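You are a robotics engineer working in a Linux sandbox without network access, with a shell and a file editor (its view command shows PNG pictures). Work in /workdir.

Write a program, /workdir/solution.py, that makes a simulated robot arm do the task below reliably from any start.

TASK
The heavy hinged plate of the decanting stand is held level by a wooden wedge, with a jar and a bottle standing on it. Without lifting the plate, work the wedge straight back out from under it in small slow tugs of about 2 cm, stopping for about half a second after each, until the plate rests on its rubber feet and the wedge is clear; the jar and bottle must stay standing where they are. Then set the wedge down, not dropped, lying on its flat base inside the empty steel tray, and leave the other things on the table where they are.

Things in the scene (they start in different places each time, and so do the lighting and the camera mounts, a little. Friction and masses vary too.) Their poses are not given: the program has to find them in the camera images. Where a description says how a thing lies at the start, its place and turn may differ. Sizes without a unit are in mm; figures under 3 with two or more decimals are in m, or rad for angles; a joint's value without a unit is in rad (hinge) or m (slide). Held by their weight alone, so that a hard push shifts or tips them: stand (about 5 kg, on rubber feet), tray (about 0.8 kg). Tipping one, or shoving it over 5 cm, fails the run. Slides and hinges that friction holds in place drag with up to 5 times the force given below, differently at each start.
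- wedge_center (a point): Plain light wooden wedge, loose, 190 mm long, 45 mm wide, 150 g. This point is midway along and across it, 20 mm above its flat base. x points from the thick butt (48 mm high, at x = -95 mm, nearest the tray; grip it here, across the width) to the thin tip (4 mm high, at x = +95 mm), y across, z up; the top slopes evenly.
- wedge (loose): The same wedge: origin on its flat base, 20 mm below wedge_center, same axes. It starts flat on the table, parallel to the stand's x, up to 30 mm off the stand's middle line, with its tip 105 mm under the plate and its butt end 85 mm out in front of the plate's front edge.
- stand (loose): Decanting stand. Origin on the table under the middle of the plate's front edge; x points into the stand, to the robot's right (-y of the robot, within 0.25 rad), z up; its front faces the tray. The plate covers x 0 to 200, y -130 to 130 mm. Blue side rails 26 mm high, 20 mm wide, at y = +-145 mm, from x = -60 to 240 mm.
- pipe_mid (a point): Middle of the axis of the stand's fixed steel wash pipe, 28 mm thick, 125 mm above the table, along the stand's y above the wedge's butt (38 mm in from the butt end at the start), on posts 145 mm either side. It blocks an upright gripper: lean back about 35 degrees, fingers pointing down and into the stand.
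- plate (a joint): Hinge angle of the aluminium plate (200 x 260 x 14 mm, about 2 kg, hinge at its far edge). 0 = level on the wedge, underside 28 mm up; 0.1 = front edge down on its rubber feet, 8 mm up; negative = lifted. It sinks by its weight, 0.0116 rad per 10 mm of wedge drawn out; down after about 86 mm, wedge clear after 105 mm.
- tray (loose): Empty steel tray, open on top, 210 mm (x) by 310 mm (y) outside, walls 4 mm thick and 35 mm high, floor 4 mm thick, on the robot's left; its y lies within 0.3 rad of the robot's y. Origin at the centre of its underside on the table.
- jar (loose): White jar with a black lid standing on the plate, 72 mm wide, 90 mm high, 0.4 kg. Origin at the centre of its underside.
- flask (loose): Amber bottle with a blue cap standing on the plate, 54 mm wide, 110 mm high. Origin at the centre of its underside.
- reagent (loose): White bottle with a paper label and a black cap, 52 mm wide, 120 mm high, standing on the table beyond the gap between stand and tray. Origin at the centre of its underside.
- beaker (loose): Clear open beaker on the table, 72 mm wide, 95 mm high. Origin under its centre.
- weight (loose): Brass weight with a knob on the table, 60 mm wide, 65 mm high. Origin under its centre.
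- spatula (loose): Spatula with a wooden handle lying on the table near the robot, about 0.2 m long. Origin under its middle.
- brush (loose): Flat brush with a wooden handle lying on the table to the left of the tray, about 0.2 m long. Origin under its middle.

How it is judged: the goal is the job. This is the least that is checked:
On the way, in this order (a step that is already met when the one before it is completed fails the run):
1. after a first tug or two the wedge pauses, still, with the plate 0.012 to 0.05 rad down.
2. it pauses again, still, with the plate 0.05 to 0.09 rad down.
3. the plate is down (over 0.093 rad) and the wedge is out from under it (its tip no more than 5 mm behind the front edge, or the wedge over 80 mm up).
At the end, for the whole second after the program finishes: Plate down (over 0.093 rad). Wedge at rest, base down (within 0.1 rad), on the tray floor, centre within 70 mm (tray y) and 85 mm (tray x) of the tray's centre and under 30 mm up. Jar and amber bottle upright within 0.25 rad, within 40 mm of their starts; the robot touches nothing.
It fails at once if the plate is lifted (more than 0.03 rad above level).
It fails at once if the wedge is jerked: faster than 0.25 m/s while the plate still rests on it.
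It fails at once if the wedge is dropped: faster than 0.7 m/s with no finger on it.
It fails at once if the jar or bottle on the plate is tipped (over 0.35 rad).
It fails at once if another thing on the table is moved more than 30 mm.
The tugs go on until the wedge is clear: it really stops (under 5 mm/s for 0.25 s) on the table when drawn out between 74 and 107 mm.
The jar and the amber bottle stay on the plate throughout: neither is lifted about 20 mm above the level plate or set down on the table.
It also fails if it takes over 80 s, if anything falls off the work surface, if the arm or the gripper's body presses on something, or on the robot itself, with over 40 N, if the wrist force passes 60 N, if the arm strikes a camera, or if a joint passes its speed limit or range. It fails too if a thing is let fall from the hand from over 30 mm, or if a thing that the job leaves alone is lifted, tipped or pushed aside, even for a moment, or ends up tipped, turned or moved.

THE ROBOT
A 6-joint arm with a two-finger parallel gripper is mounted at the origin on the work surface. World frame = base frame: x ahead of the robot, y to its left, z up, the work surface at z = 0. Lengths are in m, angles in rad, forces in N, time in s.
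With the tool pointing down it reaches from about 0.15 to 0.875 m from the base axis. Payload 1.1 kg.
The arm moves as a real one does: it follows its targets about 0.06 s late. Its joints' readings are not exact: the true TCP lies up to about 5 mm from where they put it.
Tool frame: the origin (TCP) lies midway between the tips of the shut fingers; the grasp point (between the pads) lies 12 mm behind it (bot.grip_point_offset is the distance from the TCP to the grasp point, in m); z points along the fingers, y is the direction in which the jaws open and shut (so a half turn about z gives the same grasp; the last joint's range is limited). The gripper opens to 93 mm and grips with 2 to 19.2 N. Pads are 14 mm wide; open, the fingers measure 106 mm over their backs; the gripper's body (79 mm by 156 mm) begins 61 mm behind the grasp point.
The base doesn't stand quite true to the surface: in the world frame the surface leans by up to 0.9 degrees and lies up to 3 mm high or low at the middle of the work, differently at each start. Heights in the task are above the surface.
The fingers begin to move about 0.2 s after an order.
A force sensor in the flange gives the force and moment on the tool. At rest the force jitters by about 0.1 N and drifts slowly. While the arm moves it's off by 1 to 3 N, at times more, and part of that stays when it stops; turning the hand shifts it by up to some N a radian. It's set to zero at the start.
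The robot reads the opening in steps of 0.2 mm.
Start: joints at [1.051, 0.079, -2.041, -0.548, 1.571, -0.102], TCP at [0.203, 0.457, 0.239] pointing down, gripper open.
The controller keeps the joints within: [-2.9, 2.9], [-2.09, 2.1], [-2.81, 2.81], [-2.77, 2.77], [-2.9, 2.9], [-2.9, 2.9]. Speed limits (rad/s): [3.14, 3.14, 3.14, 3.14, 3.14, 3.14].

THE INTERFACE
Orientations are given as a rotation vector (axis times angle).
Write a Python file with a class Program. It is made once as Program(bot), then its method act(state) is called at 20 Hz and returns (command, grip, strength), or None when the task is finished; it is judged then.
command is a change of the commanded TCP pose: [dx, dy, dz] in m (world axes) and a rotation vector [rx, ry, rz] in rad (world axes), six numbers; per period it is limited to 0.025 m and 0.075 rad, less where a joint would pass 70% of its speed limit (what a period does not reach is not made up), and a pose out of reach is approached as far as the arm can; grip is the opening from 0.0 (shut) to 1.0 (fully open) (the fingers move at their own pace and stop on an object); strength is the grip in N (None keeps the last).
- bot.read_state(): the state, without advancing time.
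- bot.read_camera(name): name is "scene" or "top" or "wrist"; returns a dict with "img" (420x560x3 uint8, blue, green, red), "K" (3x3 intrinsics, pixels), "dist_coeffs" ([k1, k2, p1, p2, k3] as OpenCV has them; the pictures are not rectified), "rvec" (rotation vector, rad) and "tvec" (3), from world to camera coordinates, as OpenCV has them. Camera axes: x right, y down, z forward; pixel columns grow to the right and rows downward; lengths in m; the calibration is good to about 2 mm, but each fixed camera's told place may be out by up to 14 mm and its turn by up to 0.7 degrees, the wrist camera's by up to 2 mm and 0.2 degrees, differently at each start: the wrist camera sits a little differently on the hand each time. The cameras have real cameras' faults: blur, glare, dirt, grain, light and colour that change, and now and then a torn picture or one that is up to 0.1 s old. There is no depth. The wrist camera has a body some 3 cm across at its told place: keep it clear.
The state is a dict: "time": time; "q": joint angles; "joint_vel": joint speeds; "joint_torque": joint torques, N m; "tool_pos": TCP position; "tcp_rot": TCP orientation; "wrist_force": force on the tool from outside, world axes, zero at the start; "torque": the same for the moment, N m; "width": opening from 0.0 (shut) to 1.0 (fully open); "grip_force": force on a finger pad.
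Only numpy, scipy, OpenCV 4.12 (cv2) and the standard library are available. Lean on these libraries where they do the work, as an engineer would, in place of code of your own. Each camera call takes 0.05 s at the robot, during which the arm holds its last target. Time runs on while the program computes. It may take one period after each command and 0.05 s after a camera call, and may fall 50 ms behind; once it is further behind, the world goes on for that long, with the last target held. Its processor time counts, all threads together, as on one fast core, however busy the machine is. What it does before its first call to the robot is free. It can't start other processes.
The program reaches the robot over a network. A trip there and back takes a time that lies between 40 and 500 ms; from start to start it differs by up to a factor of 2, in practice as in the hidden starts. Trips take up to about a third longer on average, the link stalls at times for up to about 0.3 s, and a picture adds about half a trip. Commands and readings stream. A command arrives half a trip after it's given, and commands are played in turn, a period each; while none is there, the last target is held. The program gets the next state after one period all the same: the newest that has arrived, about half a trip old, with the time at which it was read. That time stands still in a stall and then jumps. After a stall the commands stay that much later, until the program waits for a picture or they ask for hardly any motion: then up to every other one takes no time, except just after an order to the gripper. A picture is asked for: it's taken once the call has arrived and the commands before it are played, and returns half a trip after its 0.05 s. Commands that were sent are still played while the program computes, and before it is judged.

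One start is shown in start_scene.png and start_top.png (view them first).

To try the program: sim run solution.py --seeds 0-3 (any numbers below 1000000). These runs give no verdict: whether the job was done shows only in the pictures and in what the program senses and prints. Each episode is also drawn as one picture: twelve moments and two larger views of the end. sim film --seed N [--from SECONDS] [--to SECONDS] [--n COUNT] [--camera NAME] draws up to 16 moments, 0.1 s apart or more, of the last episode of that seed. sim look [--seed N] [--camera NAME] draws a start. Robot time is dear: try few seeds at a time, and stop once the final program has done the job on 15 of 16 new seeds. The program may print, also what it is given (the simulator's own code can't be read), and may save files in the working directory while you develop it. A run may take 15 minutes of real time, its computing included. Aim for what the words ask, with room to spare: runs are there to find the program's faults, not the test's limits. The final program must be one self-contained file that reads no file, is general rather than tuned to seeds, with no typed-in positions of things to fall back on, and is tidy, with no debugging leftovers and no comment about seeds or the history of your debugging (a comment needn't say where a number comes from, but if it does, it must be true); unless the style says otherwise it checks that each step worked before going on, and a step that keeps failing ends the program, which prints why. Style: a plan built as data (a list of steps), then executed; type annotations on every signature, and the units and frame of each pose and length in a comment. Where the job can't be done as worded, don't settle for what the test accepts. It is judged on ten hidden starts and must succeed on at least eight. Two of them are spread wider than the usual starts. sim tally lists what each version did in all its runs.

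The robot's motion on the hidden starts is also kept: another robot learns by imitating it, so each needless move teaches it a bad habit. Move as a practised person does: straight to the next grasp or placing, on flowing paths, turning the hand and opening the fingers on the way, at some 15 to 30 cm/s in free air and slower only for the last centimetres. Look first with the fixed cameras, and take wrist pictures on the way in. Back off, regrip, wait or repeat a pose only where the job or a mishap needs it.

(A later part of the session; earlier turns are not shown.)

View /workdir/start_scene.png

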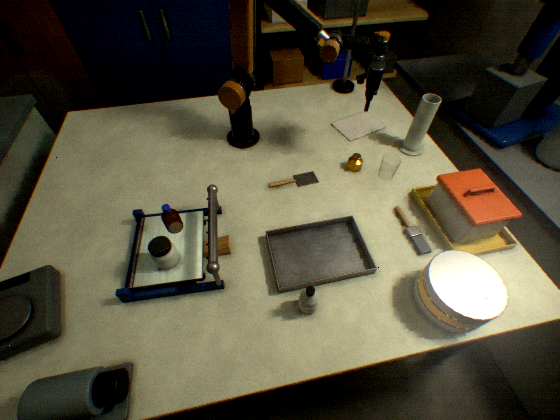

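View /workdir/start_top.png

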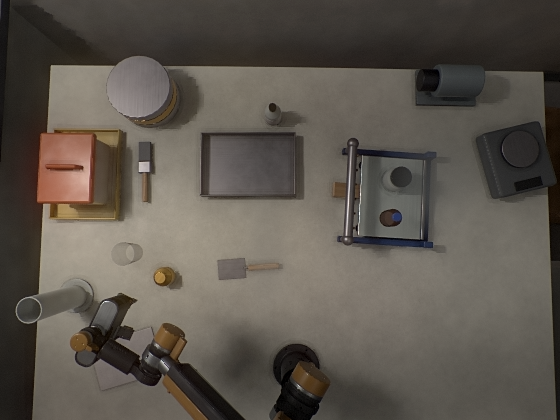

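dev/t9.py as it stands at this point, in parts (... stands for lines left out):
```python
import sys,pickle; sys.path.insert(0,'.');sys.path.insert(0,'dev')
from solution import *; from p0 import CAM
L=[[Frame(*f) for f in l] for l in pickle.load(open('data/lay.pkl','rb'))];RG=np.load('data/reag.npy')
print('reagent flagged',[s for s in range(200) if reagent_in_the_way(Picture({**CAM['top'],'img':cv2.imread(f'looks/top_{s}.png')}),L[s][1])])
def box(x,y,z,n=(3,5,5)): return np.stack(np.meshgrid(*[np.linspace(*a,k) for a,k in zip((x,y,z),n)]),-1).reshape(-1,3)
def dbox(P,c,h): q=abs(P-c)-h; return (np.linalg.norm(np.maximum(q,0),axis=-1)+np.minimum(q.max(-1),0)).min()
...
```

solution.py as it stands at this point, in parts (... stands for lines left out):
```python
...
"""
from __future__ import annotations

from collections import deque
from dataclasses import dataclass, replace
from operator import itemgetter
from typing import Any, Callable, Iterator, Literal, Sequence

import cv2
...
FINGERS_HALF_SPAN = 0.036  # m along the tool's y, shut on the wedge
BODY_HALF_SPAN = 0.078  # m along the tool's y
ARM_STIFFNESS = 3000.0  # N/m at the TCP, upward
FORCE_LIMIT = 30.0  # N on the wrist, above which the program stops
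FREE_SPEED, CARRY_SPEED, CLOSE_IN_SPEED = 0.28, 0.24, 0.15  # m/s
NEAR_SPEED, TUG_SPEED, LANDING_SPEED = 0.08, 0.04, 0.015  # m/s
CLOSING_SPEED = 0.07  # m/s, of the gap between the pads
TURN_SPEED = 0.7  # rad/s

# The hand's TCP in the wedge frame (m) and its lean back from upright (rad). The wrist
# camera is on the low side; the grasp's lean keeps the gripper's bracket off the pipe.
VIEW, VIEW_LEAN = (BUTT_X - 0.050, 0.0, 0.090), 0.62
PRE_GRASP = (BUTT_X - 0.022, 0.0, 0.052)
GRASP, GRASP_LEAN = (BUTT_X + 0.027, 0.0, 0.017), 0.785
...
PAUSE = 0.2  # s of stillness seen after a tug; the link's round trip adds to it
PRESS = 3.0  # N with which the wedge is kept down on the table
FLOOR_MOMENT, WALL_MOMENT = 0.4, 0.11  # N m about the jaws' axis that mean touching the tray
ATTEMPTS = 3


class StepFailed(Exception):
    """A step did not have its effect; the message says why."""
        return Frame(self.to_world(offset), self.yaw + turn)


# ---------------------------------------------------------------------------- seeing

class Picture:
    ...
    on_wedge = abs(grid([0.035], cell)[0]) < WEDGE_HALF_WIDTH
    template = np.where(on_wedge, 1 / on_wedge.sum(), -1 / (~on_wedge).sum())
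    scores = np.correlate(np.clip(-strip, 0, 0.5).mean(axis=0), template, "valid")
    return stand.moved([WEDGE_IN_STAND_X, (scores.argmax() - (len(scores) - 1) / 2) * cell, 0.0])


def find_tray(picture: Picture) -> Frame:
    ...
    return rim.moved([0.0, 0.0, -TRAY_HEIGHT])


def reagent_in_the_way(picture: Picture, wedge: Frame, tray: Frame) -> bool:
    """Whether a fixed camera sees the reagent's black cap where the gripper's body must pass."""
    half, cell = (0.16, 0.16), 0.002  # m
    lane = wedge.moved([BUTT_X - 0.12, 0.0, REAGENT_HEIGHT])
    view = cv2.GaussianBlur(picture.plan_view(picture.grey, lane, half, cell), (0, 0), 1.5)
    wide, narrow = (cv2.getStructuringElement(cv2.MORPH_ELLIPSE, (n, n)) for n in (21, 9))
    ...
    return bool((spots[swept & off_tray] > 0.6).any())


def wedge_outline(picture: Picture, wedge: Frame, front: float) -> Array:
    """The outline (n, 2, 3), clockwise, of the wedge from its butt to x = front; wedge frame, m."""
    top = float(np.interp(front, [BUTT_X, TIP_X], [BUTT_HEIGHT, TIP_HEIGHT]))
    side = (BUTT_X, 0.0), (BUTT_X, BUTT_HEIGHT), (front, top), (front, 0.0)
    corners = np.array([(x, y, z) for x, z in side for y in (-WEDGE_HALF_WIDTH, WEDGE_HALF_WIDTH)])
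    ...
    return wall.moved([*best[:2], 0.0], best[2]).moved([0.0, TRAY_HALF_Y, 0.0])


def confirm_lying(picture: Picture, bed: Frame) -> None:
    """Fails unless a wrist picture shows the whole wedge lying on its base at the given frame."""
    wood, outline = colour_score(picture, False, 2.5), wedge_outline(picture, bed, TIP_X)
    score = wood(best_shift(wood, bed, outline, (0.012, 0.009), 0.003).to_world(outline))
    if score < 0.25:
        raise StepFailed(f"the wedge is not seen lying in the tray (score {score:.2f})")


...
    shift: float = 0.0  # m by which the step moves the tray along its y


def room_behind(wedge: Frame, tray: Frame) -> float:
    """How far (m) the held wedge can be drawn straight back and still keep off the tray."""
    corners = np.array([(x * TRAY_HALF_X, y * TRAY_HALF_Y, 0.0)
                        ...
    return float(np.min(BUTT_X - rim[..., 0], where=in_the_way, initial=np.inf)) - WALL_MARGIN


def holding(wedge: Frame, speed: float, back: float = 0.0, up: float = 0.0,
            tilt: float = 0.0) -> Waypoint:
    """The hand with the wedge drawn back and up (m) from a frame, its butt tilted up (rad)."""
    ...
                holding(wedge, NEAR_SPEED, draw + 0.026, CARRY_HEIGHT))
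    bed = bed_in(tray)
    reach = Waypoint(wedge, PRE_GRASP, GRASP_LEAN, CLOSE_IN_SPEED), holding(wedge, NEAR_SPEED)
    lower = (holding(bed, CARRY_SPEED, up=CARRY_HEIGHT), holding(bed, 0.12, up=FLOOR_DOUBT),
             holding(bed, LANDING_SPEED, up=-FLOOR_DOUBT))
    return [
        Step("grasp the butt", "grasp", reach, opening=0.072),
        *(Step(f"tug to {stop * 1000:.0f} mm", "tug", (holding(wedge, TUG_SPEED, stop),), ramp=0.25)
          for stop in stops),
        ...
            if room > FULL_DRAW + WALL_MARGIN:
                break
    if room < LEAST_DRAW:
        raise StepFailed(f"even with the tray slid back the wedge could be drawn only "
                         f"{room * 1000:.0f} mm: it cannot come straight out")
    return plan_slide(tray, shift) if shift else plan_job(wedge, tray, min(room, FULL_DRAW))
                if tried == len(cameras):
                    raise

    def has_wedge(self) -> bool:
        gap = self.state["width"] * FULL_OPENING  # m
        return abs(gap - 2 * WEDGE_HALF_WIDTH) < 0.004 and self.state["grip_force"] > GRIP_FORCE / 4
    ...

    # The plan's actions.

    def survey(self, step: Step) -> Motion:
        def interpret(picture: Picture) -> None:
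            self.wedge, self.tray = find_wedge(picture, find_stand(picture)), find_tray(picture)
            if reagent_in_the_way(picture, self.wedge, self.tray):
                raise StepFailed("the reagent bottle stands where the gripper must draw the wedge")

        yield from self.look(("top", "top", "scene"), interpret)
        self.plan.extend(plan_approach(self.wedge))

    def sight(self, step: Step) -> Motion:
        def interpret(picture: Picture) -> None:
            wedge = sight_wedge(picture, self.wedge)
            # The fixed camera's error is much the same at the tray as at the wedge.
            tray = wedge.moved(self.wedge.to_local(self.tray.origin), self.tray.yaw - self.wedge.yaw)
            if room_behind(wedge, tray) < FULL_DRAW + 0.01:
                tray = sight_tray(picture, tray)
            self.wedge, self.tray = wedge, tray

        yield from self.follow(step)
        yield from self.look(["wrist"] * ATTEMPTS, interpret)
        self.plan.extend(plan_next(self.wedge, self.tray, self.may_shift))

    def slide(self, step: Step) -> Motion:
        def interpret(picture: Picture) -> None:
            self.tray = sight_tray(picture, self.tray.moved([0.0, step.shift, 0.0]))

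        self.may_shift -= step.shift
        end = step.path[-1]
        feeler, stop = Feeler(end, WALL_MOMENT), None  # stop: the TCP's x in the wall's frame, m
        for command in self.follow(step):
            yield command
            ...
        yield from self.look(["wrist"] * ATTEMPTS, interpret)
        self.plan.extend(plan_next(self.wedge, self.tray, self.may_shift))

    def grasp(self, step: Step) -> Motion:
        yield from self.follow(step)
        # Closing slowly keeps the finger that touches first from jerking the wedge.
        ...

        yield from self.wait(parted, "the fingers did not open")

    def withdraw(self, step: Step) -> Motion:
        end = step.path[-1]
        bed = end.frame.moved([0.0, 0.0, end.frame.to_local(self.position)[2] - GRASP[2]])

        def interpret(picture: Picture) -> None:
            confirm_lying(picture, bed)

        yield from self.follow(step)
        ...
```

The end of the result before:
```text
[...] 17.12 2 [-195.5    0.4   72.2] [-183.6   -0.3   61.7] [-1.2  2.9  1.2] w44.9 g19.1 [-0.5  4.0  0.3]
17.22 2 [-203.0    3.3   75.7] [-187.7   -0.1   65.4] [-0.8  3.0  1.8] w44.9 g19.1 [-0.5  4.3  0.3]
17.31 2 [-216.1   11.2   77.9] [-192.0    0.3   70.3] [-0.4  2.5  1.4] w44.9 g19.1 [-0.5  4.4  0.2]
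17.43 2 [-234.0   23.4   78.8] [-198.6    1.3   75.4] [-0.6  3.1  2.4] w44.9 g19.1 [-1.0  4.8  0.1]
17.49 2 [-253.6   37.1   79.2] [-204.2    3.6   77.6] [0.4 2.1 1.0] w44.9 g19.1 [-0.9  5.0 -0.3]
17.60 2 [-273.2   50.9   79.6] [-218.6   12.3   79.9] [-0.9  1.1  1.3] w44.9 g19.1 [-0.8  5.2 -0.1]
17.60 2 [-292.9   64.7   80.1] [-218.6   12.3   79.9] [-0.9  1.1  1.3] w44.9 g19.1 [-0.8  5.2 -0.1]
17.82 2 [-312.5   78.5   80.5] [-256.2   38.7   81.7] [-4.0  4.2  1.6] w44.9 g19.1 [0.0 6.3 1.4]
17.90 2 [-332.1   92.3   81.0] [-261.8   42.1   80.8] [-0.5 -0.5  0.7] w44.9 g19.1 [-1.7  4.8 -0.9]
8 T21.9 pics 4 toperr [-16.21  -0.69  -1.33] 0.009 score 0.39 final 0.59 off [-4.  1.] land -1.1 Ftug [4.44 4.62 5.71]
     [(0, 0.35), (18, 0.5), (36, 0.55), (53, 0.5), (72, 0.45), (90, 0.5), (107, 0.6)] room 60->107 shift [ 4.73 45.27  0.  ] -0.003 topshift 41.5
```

```bash
cd /workdir; python3 - <<'E'
s=open('solution.py').read()
def rep(a,b):
    global s
    assert s.count(a)==1,a
    s=s.replace(a,b)
rep("from typing import Any, Callable, Iterator, Literal, Sequence","from typing import Any, Callable, Generator, Iterator, Literal, Sequence, TypeVar")
rep("world axes\n\ncv2","world axes\nFinding = TypeVar(\"Finding\")\n\ncv2")
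rep("FORCE_LIMIT = 30.0","FORCE_LIMIT = 40.0")
rep("(BUTT_X - 0.050, 0.0, 0.090)","(BUTT_X - 0.058, 0.0, 0.090)")
rep('reach, opening=0.072','reach, opening=0.065')
rep('''    return stand.moved([WEDGE_IN_STAND_X, (scores.argmax() - (len(scores) - 1) / 2) * cell, 0.0])
''','''    offsets = (np.arange(len(scores)) - (len(scores) - 1) / 2) * cell  # along the stand's y, m
    nearer_middle = scores - abs(offsets)  # decides where a smudge hides the butt
    return stand.moved([WEDGE_IN_STAND_X, offsets[nearer_middle.argmax()], 0.0])
''')
rep('''def wedge_outline(''','''def survey_bench(picture: Picture) -> tuple[Frame, Frame, bool]:
    """The wedge, the tray and whether the reagent is in the way, from a fixed camera."""
    wedge, tray = find_wedge(picture, find_stand(picture)), find_tray(picture)
    return wedge, tray, reagent_in_the_way(picture, wedge, tray)


def wedge_outline(''')
a=s.index("def room_behind");b=s.index("def holding")
room=s[a:b];s=s[:a]+s[b:]
rep("# ---------------------------------------------------------------------------- seeing",room+"# ---------------------------------------------------------------------------- seeing")
rep('''def confirm_lying(''','''def sight_both(picture: Picture, wedge: Frame, tray: Frame) -> tuple[Frame, Frame]:
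    """The surveyed wedge and tray, corrected by a wrist picture."""
    exact = sight_wedge(picture, wedge)
    # The fixed camera's error is much the same at the tray as at the wedge.
    tray = exact.moved(wedge.to_local(tray.origin), tray.yaw - wedge.yaw)
    room = room_behind(exact, tray)
    if room < FULL_DRAW + 0.01:
        try:
            tray = sight_tray(picture, tray)
        except StepFailed:
            if room < CLEAR_DRAW:  # a wall further back may be out of the picture
                raise
    return exact, tray


def confirm_lying(''')
rep('''    if score < 0.25:
        raise StepFailed(f"the wedge is not seen lying''','''    if score < 0.2:
        raise StepFailed(f"the wedge is not seen lying''')
a=s.index("    def look(");b=s.index("    def has_wedge")
s=s[:a]+'''    def look(self, cameras: Sequence[str], interpret: Callable[..., Finding],
             *expected: Frame) -> Generator[Array, None, Finding]:
        """Returns interpret(picture, *expected), trying the cameras in turn until one serves."""
        if cameras[0] == "wrist":  # a picture may be two periods old
            yield from np.zeros((2, 6))
        for camera in cameras[:-1]:
            with suppress(StepFailed):
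                return interpret(Picture(self.bot.read_camera(camera)), *expected)
        return interpret(Picture(self.bot.read_camera(cameras[-1])), *expected)

'''+s[b:]
rep("from collections import deque\n","from collections import deque\nfrom contextlib import suppress\n")
rep("ATTEMPTS = 3\n","ATTEMPTS = 3\nFIXED_LOOKS, WRIST_LOOKS = (\"top\", \"top\", \"scene\"), (\"wrist\",) * ATTEMPTS\n")
a=s.index("    def survey(self");b=s.index("    def grasp(self")
s=s[:a]+'''    def survey(self, step: Step) -> Motion:
        self.wedge, self.tray, blocked = yield from self.look(FIXED_LOOKS, survey_bench)
        if blocked:
            raise StepFailed("drawing the wedge straight back would knock over the reagent bottle")
        self.plan.extend(plan_approach(self.wedge))

    def sight(self, step: Step) -> Motion:
        yield from self.follow(step)
        self.wedge, self.tray = yield from self.look(WRIST_LOOKS, sight_both, self.wedge, self.tray)
        self.plan.extend(plan_next(self.wedge, self.tray, self.may_shift))

    def slide(self, step: Step) -> Motion:
        """Pushes the tray no further than planned, even if its wall is met sooner than expected."""
        end = step.path[-1]
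        feeler = Feeler(end, WALL_MOMENT)
        stop = None  # the TCP's x in the wall's frame, m, once the wall is felt
        for command in self.follow(step):
            yield command
            x, _, z = end.frame.to_local(self.state["tool_pos"])
            if stop is None and feeler.touching(self.state, z < end.point[2] + 0.005):
                stop = x - step.shift
            if stop is not None and end.frame.to_local(self.position)[0] < stop + end.speed * PERIOD:
                break
        self.may_shift -= step.shift
        expected = self.tray.moved([0.0, step.shift, 0.0])
        self.tray = yield from self.look(WRIST_LOOKS, sight_tray, expected)
        self.plan.extend(plan_next(self.wedge, self.tray, self.may_shift))

'''+s[b:]
a=s.index("    def withdraw(self")
s=s[:a]+'''    def withdraw(self, step: Step) -> Motion:
        bed = step.path[-1].frame
        felt_bed = bed.moved([0.0, 0.0, bed.to_local(self.position)[2] - GRASP[2]])
        yield from self.follow(step)
        yield from self.look(WRIST_LOOKS, confirm_lying, felt_bed)
'''
rep('''    wedge: Frame
    tray: Frame

    def __init__(self, bot''','''    wedge: Frame  # where it started
    tray: Frame  # where it was last seen

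    def __init__(self, bot''')
rep("holding(bed, 0.12, up=FLOOR_DOUBT)","holding(bed, LOWERING_SPEED, up=FLOOR_DOUBT)")
rep("NEAR_SPEED, TUG_SPEED, LANDING_SPEED = 0.08,","LOWERING_SPEED, NEAR_SPEED, TUG_SPEED, LANDING_SPEED = 0.12, 0.08,")
rep('''    lower = (holding(bed, CARRY_SPEED, up=CARRY_HEIGHT), holding''','''    lower = (holding(bed, CARRY_SPEED, up=CARRY_HEIGHT),
             holding''')
rep('raise StepFailed(f"even with the tray slid back the wedge could be drawn only "','raise StepFailed("even with the tray slid back the wedge could be drawn only "')
open('solution.py','w').write(s)
E
cat solution.py; python3 dev/t9.py 2>&1 | head -3; sed -i 's/),L\[s\]\[1\])\])/),*L[s][1:])])/' dev/t9.py; python3 dev/t9.py
```

```text
"""Tug the wedge out from under the decanting stand's plate and lay it in the tray.

A fixed camera finds the stand, the wedge and the tray; a wrist picture on the way in
makes the wedge's place exact. The job is then built as a list of steps and executed.
Where the tray stands in the wedge's way, it is first slid back by as little as will do.

Units: m, rad, s and N; px in pictures. "World" is the robot's base frame. The "stand",
"wedge" and "tray" frames are those of the task, with their origins on the table. The
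wedge frame stays where the wedge started.
"""
from __future__ import annotations

from collections import deque
from contextlib import suppress
from dataclasses import dataclass, replace
from operator import itemgetter
from typing import Any, Callable, Generator, Iterator, Literal, Sequence, TypeVar

import cv2
import numpy as np
from numpy.typing import ArrayLike
from scipy.ndimage import map_coordinates
from scipy.optimize import minimize
from scipy.spatial.transform import Rotation

Array = np.ndarray
Point = tuple[float, float, float]
Motion = Iterator[Array]  # one change of the TCP pose a period: m and rad, world axes
Finding = TypeVar("Finding")

cv2.setNumThreads(1)

# The things: m, each in its own frame.
BUTT_X, TIP_X = -0.095, 0.095
BUTT_HEIGHT, TIP_HEIGHT = 0.048, 0.004
WEDGE_HALF_WIDTH = 0.0225
WEDGE_IN_STAND_X = 0.010  # the wedge's origin, along the stand's x
UNDER_PLATE = 0.105  # length of wedge under the plate at the start
RAIL_FRONT_X, RAIL_BACK_X = -0.060, 0.240
RAIL_Y, RAIL_HALF_WIDTH, RAIL_HEIGHT = 0.145, 0.010, 0.026
CROSSBAR_X = 0.215
TRAY_HALF_X, TRAY_HALF_Y, TRAY_HEIGHT, TRAY_WALL = 0.105, 0.155, 0.035, 0.004
RIM_INSETS = 0.0025, 0.0045  # of the visible rim's two edges from the tray's outline
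REAGENT_HEIGHT, REAGENT_RADIUS = 0.120, 0.026

# The robot.
PERIOD = 0.05  # s
FULL_OPENING = 0.093  # m between the pads
GRIP_FORCE = 19.2  # N
PAD_HALF_WIDTH = 0.007  # m, along the tool's x
FINGERS_HALF_SPAN = 0.036  # m along the tool's y, shut on the wedge
BODY_HALF_SPAN = 0.078  # m along the tool's y
ARM_STIFFNESS = 3000.0  # N/m at the TCP, upward
FORCE_LIMIT = 40.0  # N on the wrist, above which the program stops
FREE_SPEED, CARRY_SPEED, CLOSE_IN_SPEED = 0.28, 0.24, 0.15  # m/s
LOWERING_SPEED, NEAR_SPEED, TUG_SPEED, LANDING_SPEED = 0.12, 0.08, 0.04, 0.015  # m/s
CLOSING_SPEED = 0.07  # m/s, of the gap between the pads
TURN_SPEED = 0.7  # rad/s

# The hand's TCP in the wedge frame (m) and its lean back from upright (rad). The wrist
# camera is on the low side; the grasp's lean keeps the gripper's bracket off the pipe.
VIEW, VIEW_LEAN = (BUTT_X - 0.058, 0.0, 0.090), 0.62
PRE_GRASP = (BUTT_X - 0.022, 0.0, 0.052)
GRASP, GRASP_LEAN = (BUTT_X + 0.027, 0.0, 0.017), 0.785

# The job: lengths in m.
TUG_LENGTH = 0.019
FULL_DRAW = 0.114  # along the wedge's -x
CLEAR_DRAW = 0.108  # from here the wedge can be lifted level
LEAST_DRAW = 0.097  # from here its butt can be raised without raising the plate
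WALL_MARGIN = 0.004  # kept between the butt and the tray
MIN_TRAY_SHIFT, MAX_TRAY_SHIFT = 0.010, 0.042  # along the tray's y
CARRY_HEIGHT = 0.062  # of the wedge's base above the table
FLOOR_DOUBT = 0.014  # the tray's floor is felt for from this far above to this far below
BENCH_MIDDLE_X = 0.56  # world
PAUSE = 0.2  # s of stillness seen after a tug; the link's round trip adds to it
PRESS = 3.0  # N with which the wedge is kept down on the table
FLOOR_MOMENT, WALL_MOMENT = 0.4, 0.11  # N m about the jaws' axis that mean touching the tray
ATTEMPTS = 3
FIXED_LOOKS, WRIST_LOOKS = ("top", "top", "scene"), ("wrist",) * ATTEMPTS


class StepFailed(Exception):
    """A step did not have its effect; the message says why."""


@dataclass(frozen=True)
class Frame:
    """An upright frame: origin in the world (m) and turn about the world's z (rad)."""

    origin: Array
    yaw: float

    @property
    def axes(self) -> Array:
        c, s = np.cos(self.yaw), np.sin(self.yaw)
        return np.array([[c, -s, 0.0], [s, c, 0.0], [0.0, 0.0, 1.0]])

    def to_world(self, points: ArrayLike) -> Array:
        return np.asarray(points) @ self.axes.T + self.origin

    def to_local(self, points: ArrayLike) -> Array:
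        return (np.asarray(points) - self.origin) @ self.axes

    def moved(self, offset: ArrayLike, turn: float = 0.0) -> Frame:
        """This frame shifted along its own axes (m), then turned (rad)."""
        return Frame(self.to_world(offset), self.yaw + turn)


def room_behind(wedge: Frame, tray: Frame) -> float:
    """How far (m) the held wedge can be drawn straight back and still keep off the tray."""
    corners = np.array([(x * TRAY_HALF_X, y * TRAY_HALF_Y, 0.0)
                        for x, y in ((-1, -1), (1, -1), (1, 1), (-1, 1))])
    rim = wedge.to_local(tray.to_world(np.linspace(corners, np.roll(corners, 1, axis=0), 200)))
    in_the_way = abs(rim[..., 1]) < FINGERS_HALF_SPAN
    return float(np.min(BUTT_X - rim[..., 0], where=in_the_way, initial=np.inf)) - WALL_MARGIN


# ---------------------------------------------------------------------------- seeing

class Picture:
    """A calibrated picture, as log brightness and log blueness relative to the table."""

    def __init__(self, shot: dict[str, Array]) -> None:
        self.shot = shot
        self.rotation = Rotation.from_rotvec(shot["rvec"]).as_matrix()
        log = np.log(shot["img"].astype(np.float32) + 8)
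        blue = log[..., 0] - 0.5 * (log[..., 1] + log[..., 2])
        self.grey = log.mean(axis=2)
        self.blue = blue - np.median(blue[100:320:4, 140:420:4])

    def project(self, points: Array) -> Array:
        """World points (..., 3) in m to px (..., 2); cv2.projectPoints is too slow for grids."""
        seen = points @ self.rotation.T + self.shot["tvec"]
        x, y = seen[..., 0] / seen[..., 2], seen[..., 1] / seen[..., 2]
        k1, k2, p1, p2, k3 = self.shot["dist_coeffs"]
        r = x * x + y * y
        radial = 1 + r * (k1 + r * (k2 + r * k3))
        bent = np.stack([x * radial + 2 * p1 * x * y + p2 * (r + 2 * x * x),
                         y * radial + 2 * p2 * x * y + p1 * (r + 2 * y * y)], axis=-1)
        return bent * np.diag(self.shot["K"])[:2] + self.shot["K"][:2, 2]

    def plan_view(self, channel: Array, frame: Frame, half: Sequence[float], cell: float) -> Array:
        """A channel resampled on the frame's plane: +-half m, rows along x, cell m a pixel."""
        pixels = self.project(frame.to_world(plane_grid(half, cell))).astype(np.float32)
        return cv2.remap(channel, pixels, None, cv2.INTER_LINEAR, borderMode=cv2.BORDER_REPLICATE)

    def steps_across(self, channel: Array, edges: Array, reach: float) -> Array:
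        """The mean step of a channel from each edge's left to its right in the picture.

        edges: (..., 2, 3) end points, world, m. reach: px to either side.
        What lies outside the picture counts as no step.
        """
        along = np.linspace(0.1, 0.9, 12)[:, None]
        pixels = self.project(edges[..., :1, :] * (1 - along) + edges[..., 1:, :] * along)
        run = pixels[..., -1:, :] - pixels[..., :1, :]
        right = reach * run[..., ::-1] * [-1, 1] / np.linalg.norm(run, axis=-1, keepdims=True)
        sides = np.moveaxis(np.stack([pixels + right, pixels - right])[..., ::-1], -1, 0)
        values = map_coordinates(channel, sides, order=1, cval=np.nan)
        return np.nan_to_num(values[0] - values[1]).mean(axis=-1)


def grid(half: Sequence[float], cell: float) -> Sequence[Array]:
    """Coordinates (m) of a grid centred on zero, one array for each half extent (m)."""
    counts = [round(h / cell) for h in half]
    return np.meshgrid(*(np.arange(-n, n + 1) * cell for n in counts), indexing="ij")


def plane_grid(half: Sequence[float], cell: float) -> Array:
    """Points (nx, ny, 3) in m of such a grid on the plane z = 0."""
    x, y = grid(half, cell)
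    return np.dstack([x, y, np.zeros_like(x)])


def search_plane(picture: Picture, channel: Array, match: Callable[[Array, float], Array],
                 around: Frame, half: Sequence[float], turns: Array,
                 cell: float) -> tuple[float, Frame]:
    """The best score and its frame among plan views (+-half m) turned (rad) about a frame."""
    found = []
    for turn in turns:
        frame = replace(around, yaw=around.yaw + turn)
        scores = match(picture.plan_view(channel, frame, half, cell), cell)
        peak = np.unravel_index(scores.argmax(), scores.shape)
        offset = (np.array(peak) - (np.array(scores.shape) - 1) / 2) * cell
        found.append((float(scores[peak]), frame.moved([*offset, 0.0])))
    return max(found, key=itemgetter(0))


def match_rails(view: Array, cell: float) -> Array:
    """Correlation of a blueness plan view with the stand's U of rails, centred on the rails."""
    x, y = grid((0.170, 0.175), cell)  # m, stand frame
    x = x + (RAIL_FRONT_X + RAIL_BACK_X) / 2
    sides = np.minimum(RAIL_HALF_WIDTH - abs(abs(y) - RAIL_Y),
                       np.minimum(x - RAIL_FRONT_X, RAIL_BACK_X - x))
    back = np.minimum(RAIL_HALF_WIDTH - abs(x - CROSSBAR_X), RAIL_Y - abs(y))
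    template = np.clip(np.maximum(sides, back) / cell + 0.5, 0, 1)
    template[x < -0.01] *= 0.4  # the pipe hides part of the rails' front ends
    return cv2.matchTemplate(view, template.astype(np.float32), cv2.TM_CCOEFF_NORMED)


def match_rim(view: Array, cell: float) -> Array:
    """How much a (grey, blue) plan view looks like the tray's rim around each centre.

    A rim is a sharp straight line with darker, bluer steel inside it; the contrast terms
    tell it from its shadow, which is a rectangle of the same size.
    """
    k = max(1, round(0.003 / cell))

    def rim_line(rows: Array, outward: int) -> Array:
        grey = rows[..., 0]
        outer, inner = np.roll(grey, outward * k, 0), np.roll(grey, -outward * k, 0)
        ridge = 2 * grey - outer - inner
        sharp = 0.5 * abs(outer - inner) + np.maximum(ridge, -0.5 * ridge)
        band = cv2.blur(rows, (1, 3 * k | 1))
        contrast = np.roll(band, 2 * outward * k, 0) - np.roll(band, -2 * outward * k, 0)
        return (np.sqrt(np.minimum(sharp, 0.3)) + 0.6 * np.clip(contrast[..., 0], -0.6, 0.6)
                - 2.0 * np.clip(contrast[..., 1], -0.12, 0.12))

    def wall_pair(rows: Array, apart: int, along: int) -> Array:
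        rows = cv2.blur(np.ascontiguousarray(rows), (along - 1 | 1, 1))
        both = rim_line(rows, 1)[:-2 * apart] + rim_line(rows, -1)[2 * apart:]
        return sum(np.roll(both, s * (along // 2), 1) for s in (-1, 1))[:, along:-along]

    nx, ny = (round((h - TRAY_WALL / 2) / cell) for h in (TRAY_HALF_X, TRAY_HALF_Y))
    return (wall_pair(view, nx, ny) + wall_pair(view.swapaxes(0, 1), ny, nx).T) / 8


def find_stand(picture: Picture) -> Frame:
    """The stand, from a fixed camera's picture of the bench on the robot's right."""
    blue = np.clip(picture.blue, 0.1, 0.6)
    bench = Frame(np.array([BENCH_MIDDLE_X, -0.28, RAIL_HEIGHT]), -np.pi / 2)  # search area, world
    _, rails = search_plane(picture, blue, match_rails, bench, (0.48, 0.48),
                            np.arange(-0.48, 0.49, 0.06), 0.006)
    score, rails = search_plane(picture, blue, match_rails, rails, (0.184, 0.190),
                                np.arange(-0.05, 0.051, 0.01), 0.002)
    if score < 0.5:
        raise StepFailed(f"the stand's rails are not seen (score {score:.2f})")
    return rails.moved([-(RAIL_FRONT_X + RAIL_BACK_X) / 2, 0.0, -RAIL_HEIGHT])


def find_wedge(picture: Picture, stand: Frame) -> Frame:
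    """The wedge, from the yellow of its butt along the stand's front, in a fixed camera."""
    cell = 0.001  # m
    strip = picture.plan_view(picture.blue, stand.moved([-0.07, 0.0, 0.044]), (0.012, 0.075), cell)
    on_wedge = abs(grid([0.035], cell)[0]) < WEDGE_HALF_WIDTH
    template = np.where(on_wedge, 1 / on_wedge.sum(), -1 / (~on_wedge).sum())
    scores = np.correlate(np.clip(-strip, 0, 0.5).mean(axis=0), template, "valid")
    offsets = (np.arange(len(scores)) - (len(scores) - 1) / 2) * cell  # along the stand's y, m
    nearer_middle = scores - abs(offsets)  # decides where a smudge hides the butt
    return stand.moved([WEDGE_IN_STAND_X, offsets[nearer_middle.argmax()], 0.0])


def find_tray(picture: Picture) -> Frame:
    """The tray, from a fixed camera's picture of the bench on the robot's left."""
    both = np.dstack([picture.grey, picture.blue])
    bench = Frame(np.array([BENCH_MIDDLE_X, 0.23, TRAY_HEIGHT]), 0.0)  # search area, world
    _, rim = search_plane(picture, both, match_rim, bench, (0.37, 0.39),
                          np.arange(-0.52, 0.53, 0.04), 0.003)
    score, rim = search_plane(picture, both, match_rim, rim, (0.118, 0.168),
                              np.arange(-0.03, 0.031, 0.01), 0.0015)
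    if score < 0.5:
        raise StepFailed(f"the tray's rim is not seen (score {score:.2f})")
    return rim.moved([0.0, 0.0, -TRAY_HEIGHT])


def reagent_in_the_way(picture: Picture, wedge: Frame, tray: Frame) -> bool:
    """Whether a fixed camera sees the reagent's black cap where the gripper's body must pass."""
    half, cell = (0.16, 0.16), 0.002  # m
    lane = wedge.moved([BUTT_X - 0.12, 0.0, REAGENT_HEIGHT])
    view = cv2.GaussianBlur(picture.plan_view(picture.grey, lane, half, cell), (0, 0), 1.5)
    wide, narrow = (cv2.getStructuringElement(cv2.MORPH_ELLIPSE, (n, n)) for n in (21, 9))
    spots = cv2.morphologyEx(cv2.morphologyEx(view, cv2.MORPH_BLACKHAT, wide), cv2.MORPH_OPEN, narrow)
    x, y = grid(half, cell)
    swept = (abs(x) < 0.1) & (y > 0) & (y < BODY_HALF_SPAN + REAGENT_RADIUS / 2)
    from_tray = abs(tray.to_local(lane.to_world(plane_grid(half, cell)))[..., :2])
    off_tray = (from_tray > np.add([TRAY_HALF_X, TRAY_HALF_Y], REAGENT_RADIUS / 2)).any(axis=-1)
    return bool((spots[swept & off_tray] > 0.6).any())


def survey_bench(picture: Picture) -> tuple[Frame, Frame, bool]:
    """The wedge, the tray and whether the reagent is in the way, from a fixed camera."""
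    wedge, tray = find_wedge(picture, find_stand(picture)), find_tray(picture)
    return wedge, tray, reagent_in_the_way(picture, wedge, tray)


def wedge_outline(picture: Picture, wedge: Frame, front: float) -> Array:
    """The outline (n, 2, 3), clockwise, of the wedge from its butt to x = front; wedge frame, m."""
    top = float(np.interp(front, [BUTT_X, TIP_X], [BUTT_HEIGHT, TIP_HEIGHT]))
    side = (BUTT_X, 0.0), (BUTT_X, BUTT_HEIGHT), (front, top), (front, 0.0)
    corners = np.array([(x, y, z) for x, z in side for y in (-WEDGE_HALF_WIDTH, WEDGE_HALF_WIDTH)])
    pixels = picture.project(wedge.to_world(corners)).astype(np.float32)
    hull = corners[cv2.convexHull(pixels, returnPoints=False).ravel()]
    return np.stack([hull, np.roll(hull, -1, axis=0)], axis=1)


def rail_ends() -> Array:
    """Edges (n, 2, 3) round the rails' front ends, clockwise from the front; stand frame, m."""
    inner, outer = RAIL_Y - RAIL_HALF_WIDTH, RAIL_Y + RAIL_HALF_WIDTH
    line = np.array([(RAIL_FRONT_X + 0.035, inner, 0), (RAIL_FRONT_X, inner, 0),
< truncated lines 300-474 >
...uch = (TRAY_HEIGHT - z) * np.tan(lean) + PAD_HALF_WIDTH / np.cos(lean)  # TCP's x, m
    path = (Waypoint(wall, (touch - 0.004, 0.0, z + 0.032), lean, CLOSE_IN_SPEED),
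            Waypoint(wall, (touch + 0.010, 0.0, z), lean, NEAR_SPEED),
            Waypoint(wall, (touch - shift, 0.0, z), lean, TUG_SPEED))
    return [Step("slide the tray out of the wedge's way", "slide", path, ramp=0.3, shift=shift)]


def plan_job(wedge: Frame, tray: Frame, draw: float) -> list[Step]:
    """Grasp, tug the wedge out by draw (m), set it down in the tray and withdraw."""
    stops = np.linspace(0.0, draw, round(draw / TUG_LENGTH) + 1)[1:]
    if draw >= CLEAR_DRAW:
        lift = (holding(wedge, CLOSE_IN_SPEED, draw, CARRY_HEIGHT),)
    else:  # the butt rises over the tray's wall while the tip, on the table, slips out
        lift = (holding(wedge, NEAR_SPEED, draw, tilt=0.25),
                holding(wedge, TUG_SPEED, draw + 0.020, tilt=0.28),
                holding(wedge, NEAR_SPEED, draw + 0.026, CARRY_HEIGHT))
    bed = bed_in(tray)
    reach = Waypoint(wedge, PRE_GRASP, GRASP_LEAN, CLOSE_IN_SPEED), holding(wedge, NEAR_SPEED)
    lower = (holding(bed, CARRY_SPEED, up=CARRY_HEIGHT),
             holding(bed, LOWERING_SPEED, up=FLOOR_DOUBT),
             holding(bed, LANDING_SPEED, up=-FLOOR_DOUBT))
    return [
        Step("grasp the butt", "grasp", reach, opening=0.065),
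        *(Step(f"tug to {stop * 1000:.0f} mm", "tug", (holding(wedge, TUG_SPEED, stop),), ramp=0.25)
          for stop in stops),
        Step("set the wedge down in the tray", "land", (*lift, *lower)),
        Step("let go", "release", opening=0.072),
        Step("withdraw", "withdraw", (holding(bed, CLOSE_IN_SPEED, up=0.09),)),
    ]


def plan_next(wedge: Frame, tray: Frame, may_shift: float) -> list[Step]:
    """The job, or before it a slide of the tray, by up to may_shift (m), to make room for it."""
    shift, room = 0.0, room_behind(wedge, tray)
    if room < CLEAR_DRAW:
        for shift in np.arange(MIN_TRAY_SHIFT, may_shift + 1e-6, 0.002):
            room = room_behind(wedge, tray.moved([0.0, shift, 0.0]))
            if room > FULL_DRAW + WALL_MARGIN:
                break
    if room < LEAST_DRAW:
        raise StepFailed("even with the tray slid back the wedge could be drawn only "
                         f"{room * 1000:.0f} mm: it cannot come straight out")
    return plan_slide(tray, shift) if shift else plan_job(wedge, tray, min(room, FULL_DRAW))


def trajectory(position: Array, rotation: Rotation, step: Step) -> Iterator[tuple[Array, Rotation]]:
    """TCP poses (world, m), one a period, from the given one along the step's rounded path."""
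    knots, times = [np.r_[position, 0.0, 0.0, 0.0]], [0.0]
    for way in step.path:
        knots.append(np.r_[way.position, (way.rotation * rotation.inv()).as_rotvec()])
        leg = knots[-1] - knots[-2]
        times.append(times[-1] + max(np.linalg.norm(leg[:3]) / way.speed,
                                     np.linalg.norm(leg[3:]) / TURN_SPEED))
    n = round(step.ramp / PERIOD)
    window = np.hanning(n + 2)[1:-1]
    ticks = np.arange(2 - n, times[-1] / PERIOD + n) * PERIOD
    columns = [np.convolve(np.interp(ticks, times, column), window / window.sum(), "valid")
               for column in np.transpose(knots)]
    for pose in np.transpose(columns):
        yield pose[:3], Rotation.from_rotvec(pose[3:]) * rotation


# ------------------------------------------------------------------------- executing

class Feeler:
    """Feels a touch at the fingertips as a drop of the moment about the jaws' axis.

    The moment is much less disturbed by the arm's motion than the force is.
    """

    def __init__(self, way: Waypoint, threshold: float) -> None:
        self.axis = way.frame.axes[:, 1]  # world
        self.threshold = threshold  # N m
        self.free: deque[float] = deque(maxlen=8)  # the latest moments out of touch, N m

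    def touching(self, state: dict[str, Any], in_reach: bool) -> bool:
        moment = state["torque"] @ self.axis
        if not in_reach or not self.free:
            self.free.append(moment)
        return bool(in_reach and np.median(self.free) - moment > self.threshold)


class Program:
    """Executes the plan, one command a period; each look adds the steps it makes known."""

    wedge: Frame  # where it started
    tray: Frame  # where it was last seen

    def __init__(self, bot: Any) -> None:
        self.bot = bot
        self.state = bot.read_state()
        self.position = np.array(self.state["tool_pos"])  # commanded TCP: world, m
        self.rotation = Rotation.from_rotvec(self.state["tcp_rot"])  # commanded, tool to world
        self.opening = FULL_OPENING  # commanded, m
        self.trim = np.zeros(3)  # added to the paths to follow the table's lean: world, m
        self.free_force = 0.0  # upward wrist force just before the grasp, N
        self.may_shift = MAX_TRAY_SHIFT  # m by which the tray may still be slid
        self.missed_grasps = 0
        self.plan = deque([Step("survey the bench", "survey")])
        self.motion = self.execute()

    def act(self, state: dict[str, Any]) -> tuple[Array, float, float] | None:
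        self.state = state
        command = next(self.motion, None)
        return None if command is None else (command, self.opening / FULL_OPENING, GRIP_FORCE)

    def execute(self) -> Motion:
        while self.plan:
            step = self.plan.popleft()
            if step.opening is not None:
                self.opening = step.opening
            try:
                for command in getattr(self, step.action)(step):
                    force = np.linalg.norm(self.state["wrist_force"])
                    if force > FORCE_LIMIT:
                        raise StepFailed(f"the hand met {force:.0f} N")
                    yield command
            except StepFailed as failure:
                print(f"Stopped at '{step.name}': {failure}.")
                return
        print("The wedge is out and lies in the tray.")

    # Means of moving and sensing.

    def command(self, position: Array, rotation: Rotation) -> Array:
        """The change that makes this the commanded TCP pose (world, m)."""
        change = np.r_[position - self.position, (rotation * self.rotation.inv()).as_rotvec()]
        self.position, self.rotation = position, rotation
        return change

    def follow(self, step: Step) -> Motion:
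        for position, rotation in trajectory(self.position - self.trim, self.rotation, step):
            yield self.command(position + self.trim, rotation)

    def wait(self, done: Callable[[], bool], complaint: str) -> Motion:
        """Holds still until done() is true; fails with the complaint after 3 s."""
        deadline = self.state["time"] + 3.0
        while not done():
            if self.state["time"] > deadline:
                raise StepFailed(complaint)
            yield np.zeros(6)

    def rest(self, seconds: float) -> Motion:
        """Holds until the readings show the hand still, at its target, for this long."""
        since = self.state

        def rested() -> bool:
            nonlocal since
            here = self.state["tool_pos"]  # world, m
            if (np.linalg.norm(here - since["tool_pos"]) > 0.0005
                    or np.linalg.norm(here - self.position) > 0.008):
                since = self.state
            return self.state["time"] - since["time"] >= seconds

        yield from self.wait(rested, "the hand did not come to rest at its target")

    def look(self, cameras: Sequence[str], interpret: Callable[..., Finding],
             *expected: Frame) -> Generator[Array, None, Finding]:
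        """Returns interpret(picture, *expected), trying the cameras in turn until one serves."""
        if cameras[0] == "wrist":  # a picture may be two periods old
            yield from np.zeros((2, 6))
        for camera in cameras[:-1]:
            with suppress(StepFailed):
                return interpret(Picture(self.bot.read_camera(camera)), *expected)
        return interpret(Picture(self.bot.read_camera(cameras[-1])), *expected)

    def has_wedge(self) -> bool:
        gap = self.state["width"] * FULL_OPENING  # m
        return abs(gap - 2 * WEDGE_HALF_WIDTH) < 0.004 and self.state["grip_force"] > GRIP_FORCE / 4

    def require_wedge(self) -> None:
        if not self.has_wedge():
            raise StepFailed("the wedge slipped from the fingers")

    # The plan's actions.

    def survey(self, step: Step) -> Motion:
        self.wedge, self.tray, blocked = yield from self.look(FIXED_LOOKS, survey_bench)
        if blocked:
            raise StepFailed("drawing the wedge straight back would knock over the reagent bottle")
        self.plan.extend(plan_approach(self.wedge))

    def sight(self, step: Step) -> Motion:
        yield from self.follow(step)
        self.wedge, self.tray = yield from self.look(WRIST_LOOKS, sight_both, self.wedge, self.tray)
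        self.plan.extend(plan_next(self.wedge, self.tray, self.may_shift))

    def slide(self, step: Step) -> Motion:
        """Pushes the tray no further than planned, even if its wall is met sooner than expected."""
        end = step.path[-1]
        feeler = Feeler(end, WALL_MOMENT)
        stop = None  # the TCP's x in the wall's frame, m, once the wall is felt
        for command in self.follow(step):
            yield command
            x, _, z = end.frame.to_local(self.state["tool_pos"])
            if stop is None and feeler.touching(self.state, z < end.point[2] + 0.005):
                stop = x - step.shift
            if stop is not None and end.frame.to_local(self.position)[0] < stop + end.speed * PERIOD:
                break
        self.may_shift -= step.shift
        expected = self.tray.moved([0.0, step.shift, 0.0])
        self.tray = yield from self.look(WRIST_LOOKS, sight_tray, expected)
        self.plan.extend(plan_next(self.wedge, self.tray, self.may_shift))

    def grasp(self, step: Step) -> Motion:
        yield from self.follow(step)
        # Closing slowly keeps the finger that touches first from jerking the wedge.
        while self.opening > 2 * WEDGE_HALF_WIDTH - 0.004:
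            self.opening -= CLOSING_SPEED * PERIOD
            self.free_force = self.state["wrist_force"][2]
            yield np.zeros(6)
        self.opening = 0.0
        try:
            yield from self.wait(self.has_wedge, "the fingers keep missing the wedge")
        except StepFailed:
            self.missed_grasps += 1
            if self.missed_grasps == ATTEMPTS:
                raise
            self.plan = deque([Step("open again", "release", opening=FULL_OPENING),
                               *plan_approach(self.wedge)])

    def tug(self, step: Step) -> Motion:
        yield from self.follow(step)
        yield from self.rest(PAUSE)
        self.require_wedge()
        excess = self.state["wrist_force"][2] - self.free_force - PRESS  # N
        self.trim[2] += np.clip(excess / ARM_STIFFNESS, -0.001, 0.001)

    def land(self, step: Step) -> Motion:
        """Carries the wedge over and lowers it until the floor bears it."""
        end = step.path[-1]
        feeler = Feeler(end, FLOOR_MOMENT)

        def landed() -> bool:
            self.require_wedge()
            to_go = np.linalg.norm(self.state["tool_pos"] - end.position)  # m
            return feeler.touching(self.state, bool(to_go < 2 * FLOOR_DOUBT + 0.006))

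        for command in self.follow(step):
            yield command
            if landed():
                break
        yield from self.wait(landed, "the tray's floor was not felt")
        # Take back what was commanded beyond the touch while its news was on the way.
        touch = np.r_[self.position[:2], max(self.position[2], self.state["tool_pos"][2] - 0.001)]
        yield self.command(touch, self.rotation)

    def release(self, step: Step) -> Motion:
        def parted() -> bool:
            return self.state["width"] * FULL_OPENING > 2 * WEDGE_HALF_WIDTH + 0.010

        yield from self.wait(parted, "the fingers did not open")

    def withdraw(self, step: Step) -> Motion:
        bed = step.path[-1].frame
        felt_bed = bed.moved([0.0, 0.0, bed.to_local(self.position)[2] - GRASP[2]])
        yield from self.follow(step)
        yield from self.look(WRIST_LOOKS, confirm_lying, felt_bed)
Traceback (most recent call last):
  File "/workdir/dev/t9.py", line 4, in <module>
    print('reagent flagged',[s for s in range(200) if reagent_in_the_way(Picture({**CAM['top'],'img':cv2.imread(f'looks/top_{s}.png')}),L[s][1])])
reagent flagged [0]
51 even with the tray slid back the wedge could be drawn only 74 mm: it cannot come straight out
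55 even with the tray slid back the wedge could be drawn only 87 mm: it cannot come straight out
57 even with the tray slid back the wedge could be drawn only 86 mm: it cannot come straight out
('sight', 'reag') [(-0.0, 0), (39.8, 122), (64.8, 98), (68.6, 119), (69.2, 4), (79.8, 120), (91.3, 74)]
('grasp', 'pipe') [(13.5, 0), (13.5, 1), (13.5, 2), (13.5, 3), (13.5, 4), (13.5, 5), (13.5, 6)]
('grasp', 'reag') [(-16.8, 0), (11.5, 122), (30.0, 98), (31.0, 4), (31.5, 119), (43.3, 89), (53.3, 120)]
('grasp', 'body-tray') [(8.2, 1), (8.2, 6), (8.2, 8), (8.2, 12), (8.2, 23), (8.2, 50), (8.2, 58)]
('grasp', 'fing-tray') [(1.2, 1), (1.2, 6), (1.2, 8), (1.2, 11), (1.2, 12), (1.2, 18), (1.2, 47)]
('grasp', 'fing-wedge') [(10.0, 0), (10.0, 1), (10.0, 2), (10.0, 3), (10.0, 4), (10.0, 5), (10.0, 6)]
('tug', 'pipe') [(13.6, 0), (13.6, 1), (13.6, 2), (13.6, 3), (13.6, 4), (13.6, 5), (13.6, 6)]
('tug', 'reag') [(-16.8, 0), (-16.6, 0), (11.1, 131), (11.5, 122), (11.8, 122), (12.4, 4), (12.5, 4)]
('tug', 'body-tray') [(8.2, 0), (8.2, 1), (8.2, 4), (8.2, 6), (8.2, 7), (8.2, 8), (8.2, 11)]
('tug', 'fing-tray') [(2.6, 105), (2.7, 134), (2.9, 106), (2.9, 151), (3.0, 8), (3.0, 50), (3.0, 88)]
('tug', 'wedge-tray') [(4.1, 105), (5.0, 134), (5.9, 151), (6.2, 106), (6.6, 50), (6.8, 6), (6.8, 8)]
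('land', 'reag') [(-8.9, 0), (4.2, 38), (11.1, 131), (12.5, 4), (13.2, 122), (14.4, 119), (18.3, 10)]
('land', 'body-tray') [(8.1, 1), (8.1, 12), (8.1, 13), (8.1, 15), (8.1, 17), (8.1, 19), (8.1, 20)]
('land', 'fing-tray') [(2.7, 105), (2.8, 134), (3.0, 106), (3.0, 151), (3.1, 8), (3.1, 50), (3.1, 88)]
('land', 'wedge-tray') [(4.1, 105), (5.0, 134), (5.9, 151), (6.2, 106), (6.6, 50), (6.8, 6), (6.8, 8)]
('land', 'wedge-plate') [(2.1, 1), (2.8, 105), (3.1, 134), (3.3, 88), (4.0, 8), (4.2, 106), (4.4, 151)]
('withdraw', 'body-tray') [(8.2, 1), (8.2, 12), (8.2, 13), (8.2, 15), (8.2, 17), (8.2, 19), (8.2, 20)]
('slide', 'post') [(23.0, 88), (28.2, 8), (45.3, 1), (46.4, 125), (68.4, 70), (73.2, 105), (80.8, 106)]
('slide', 'reag') [(21.7, 89), (37.3, 122), (50.9, 91), (57.5, 105), (60.2, 8), (60.2, 47), (61.2, 88)]
('slide', 'fing-tray') [(7.5, 115), (7.6, 18), (7.6, 91), (7.6, 97), (7.6, 125), (7.7, 78), (7.7, 119)]
```

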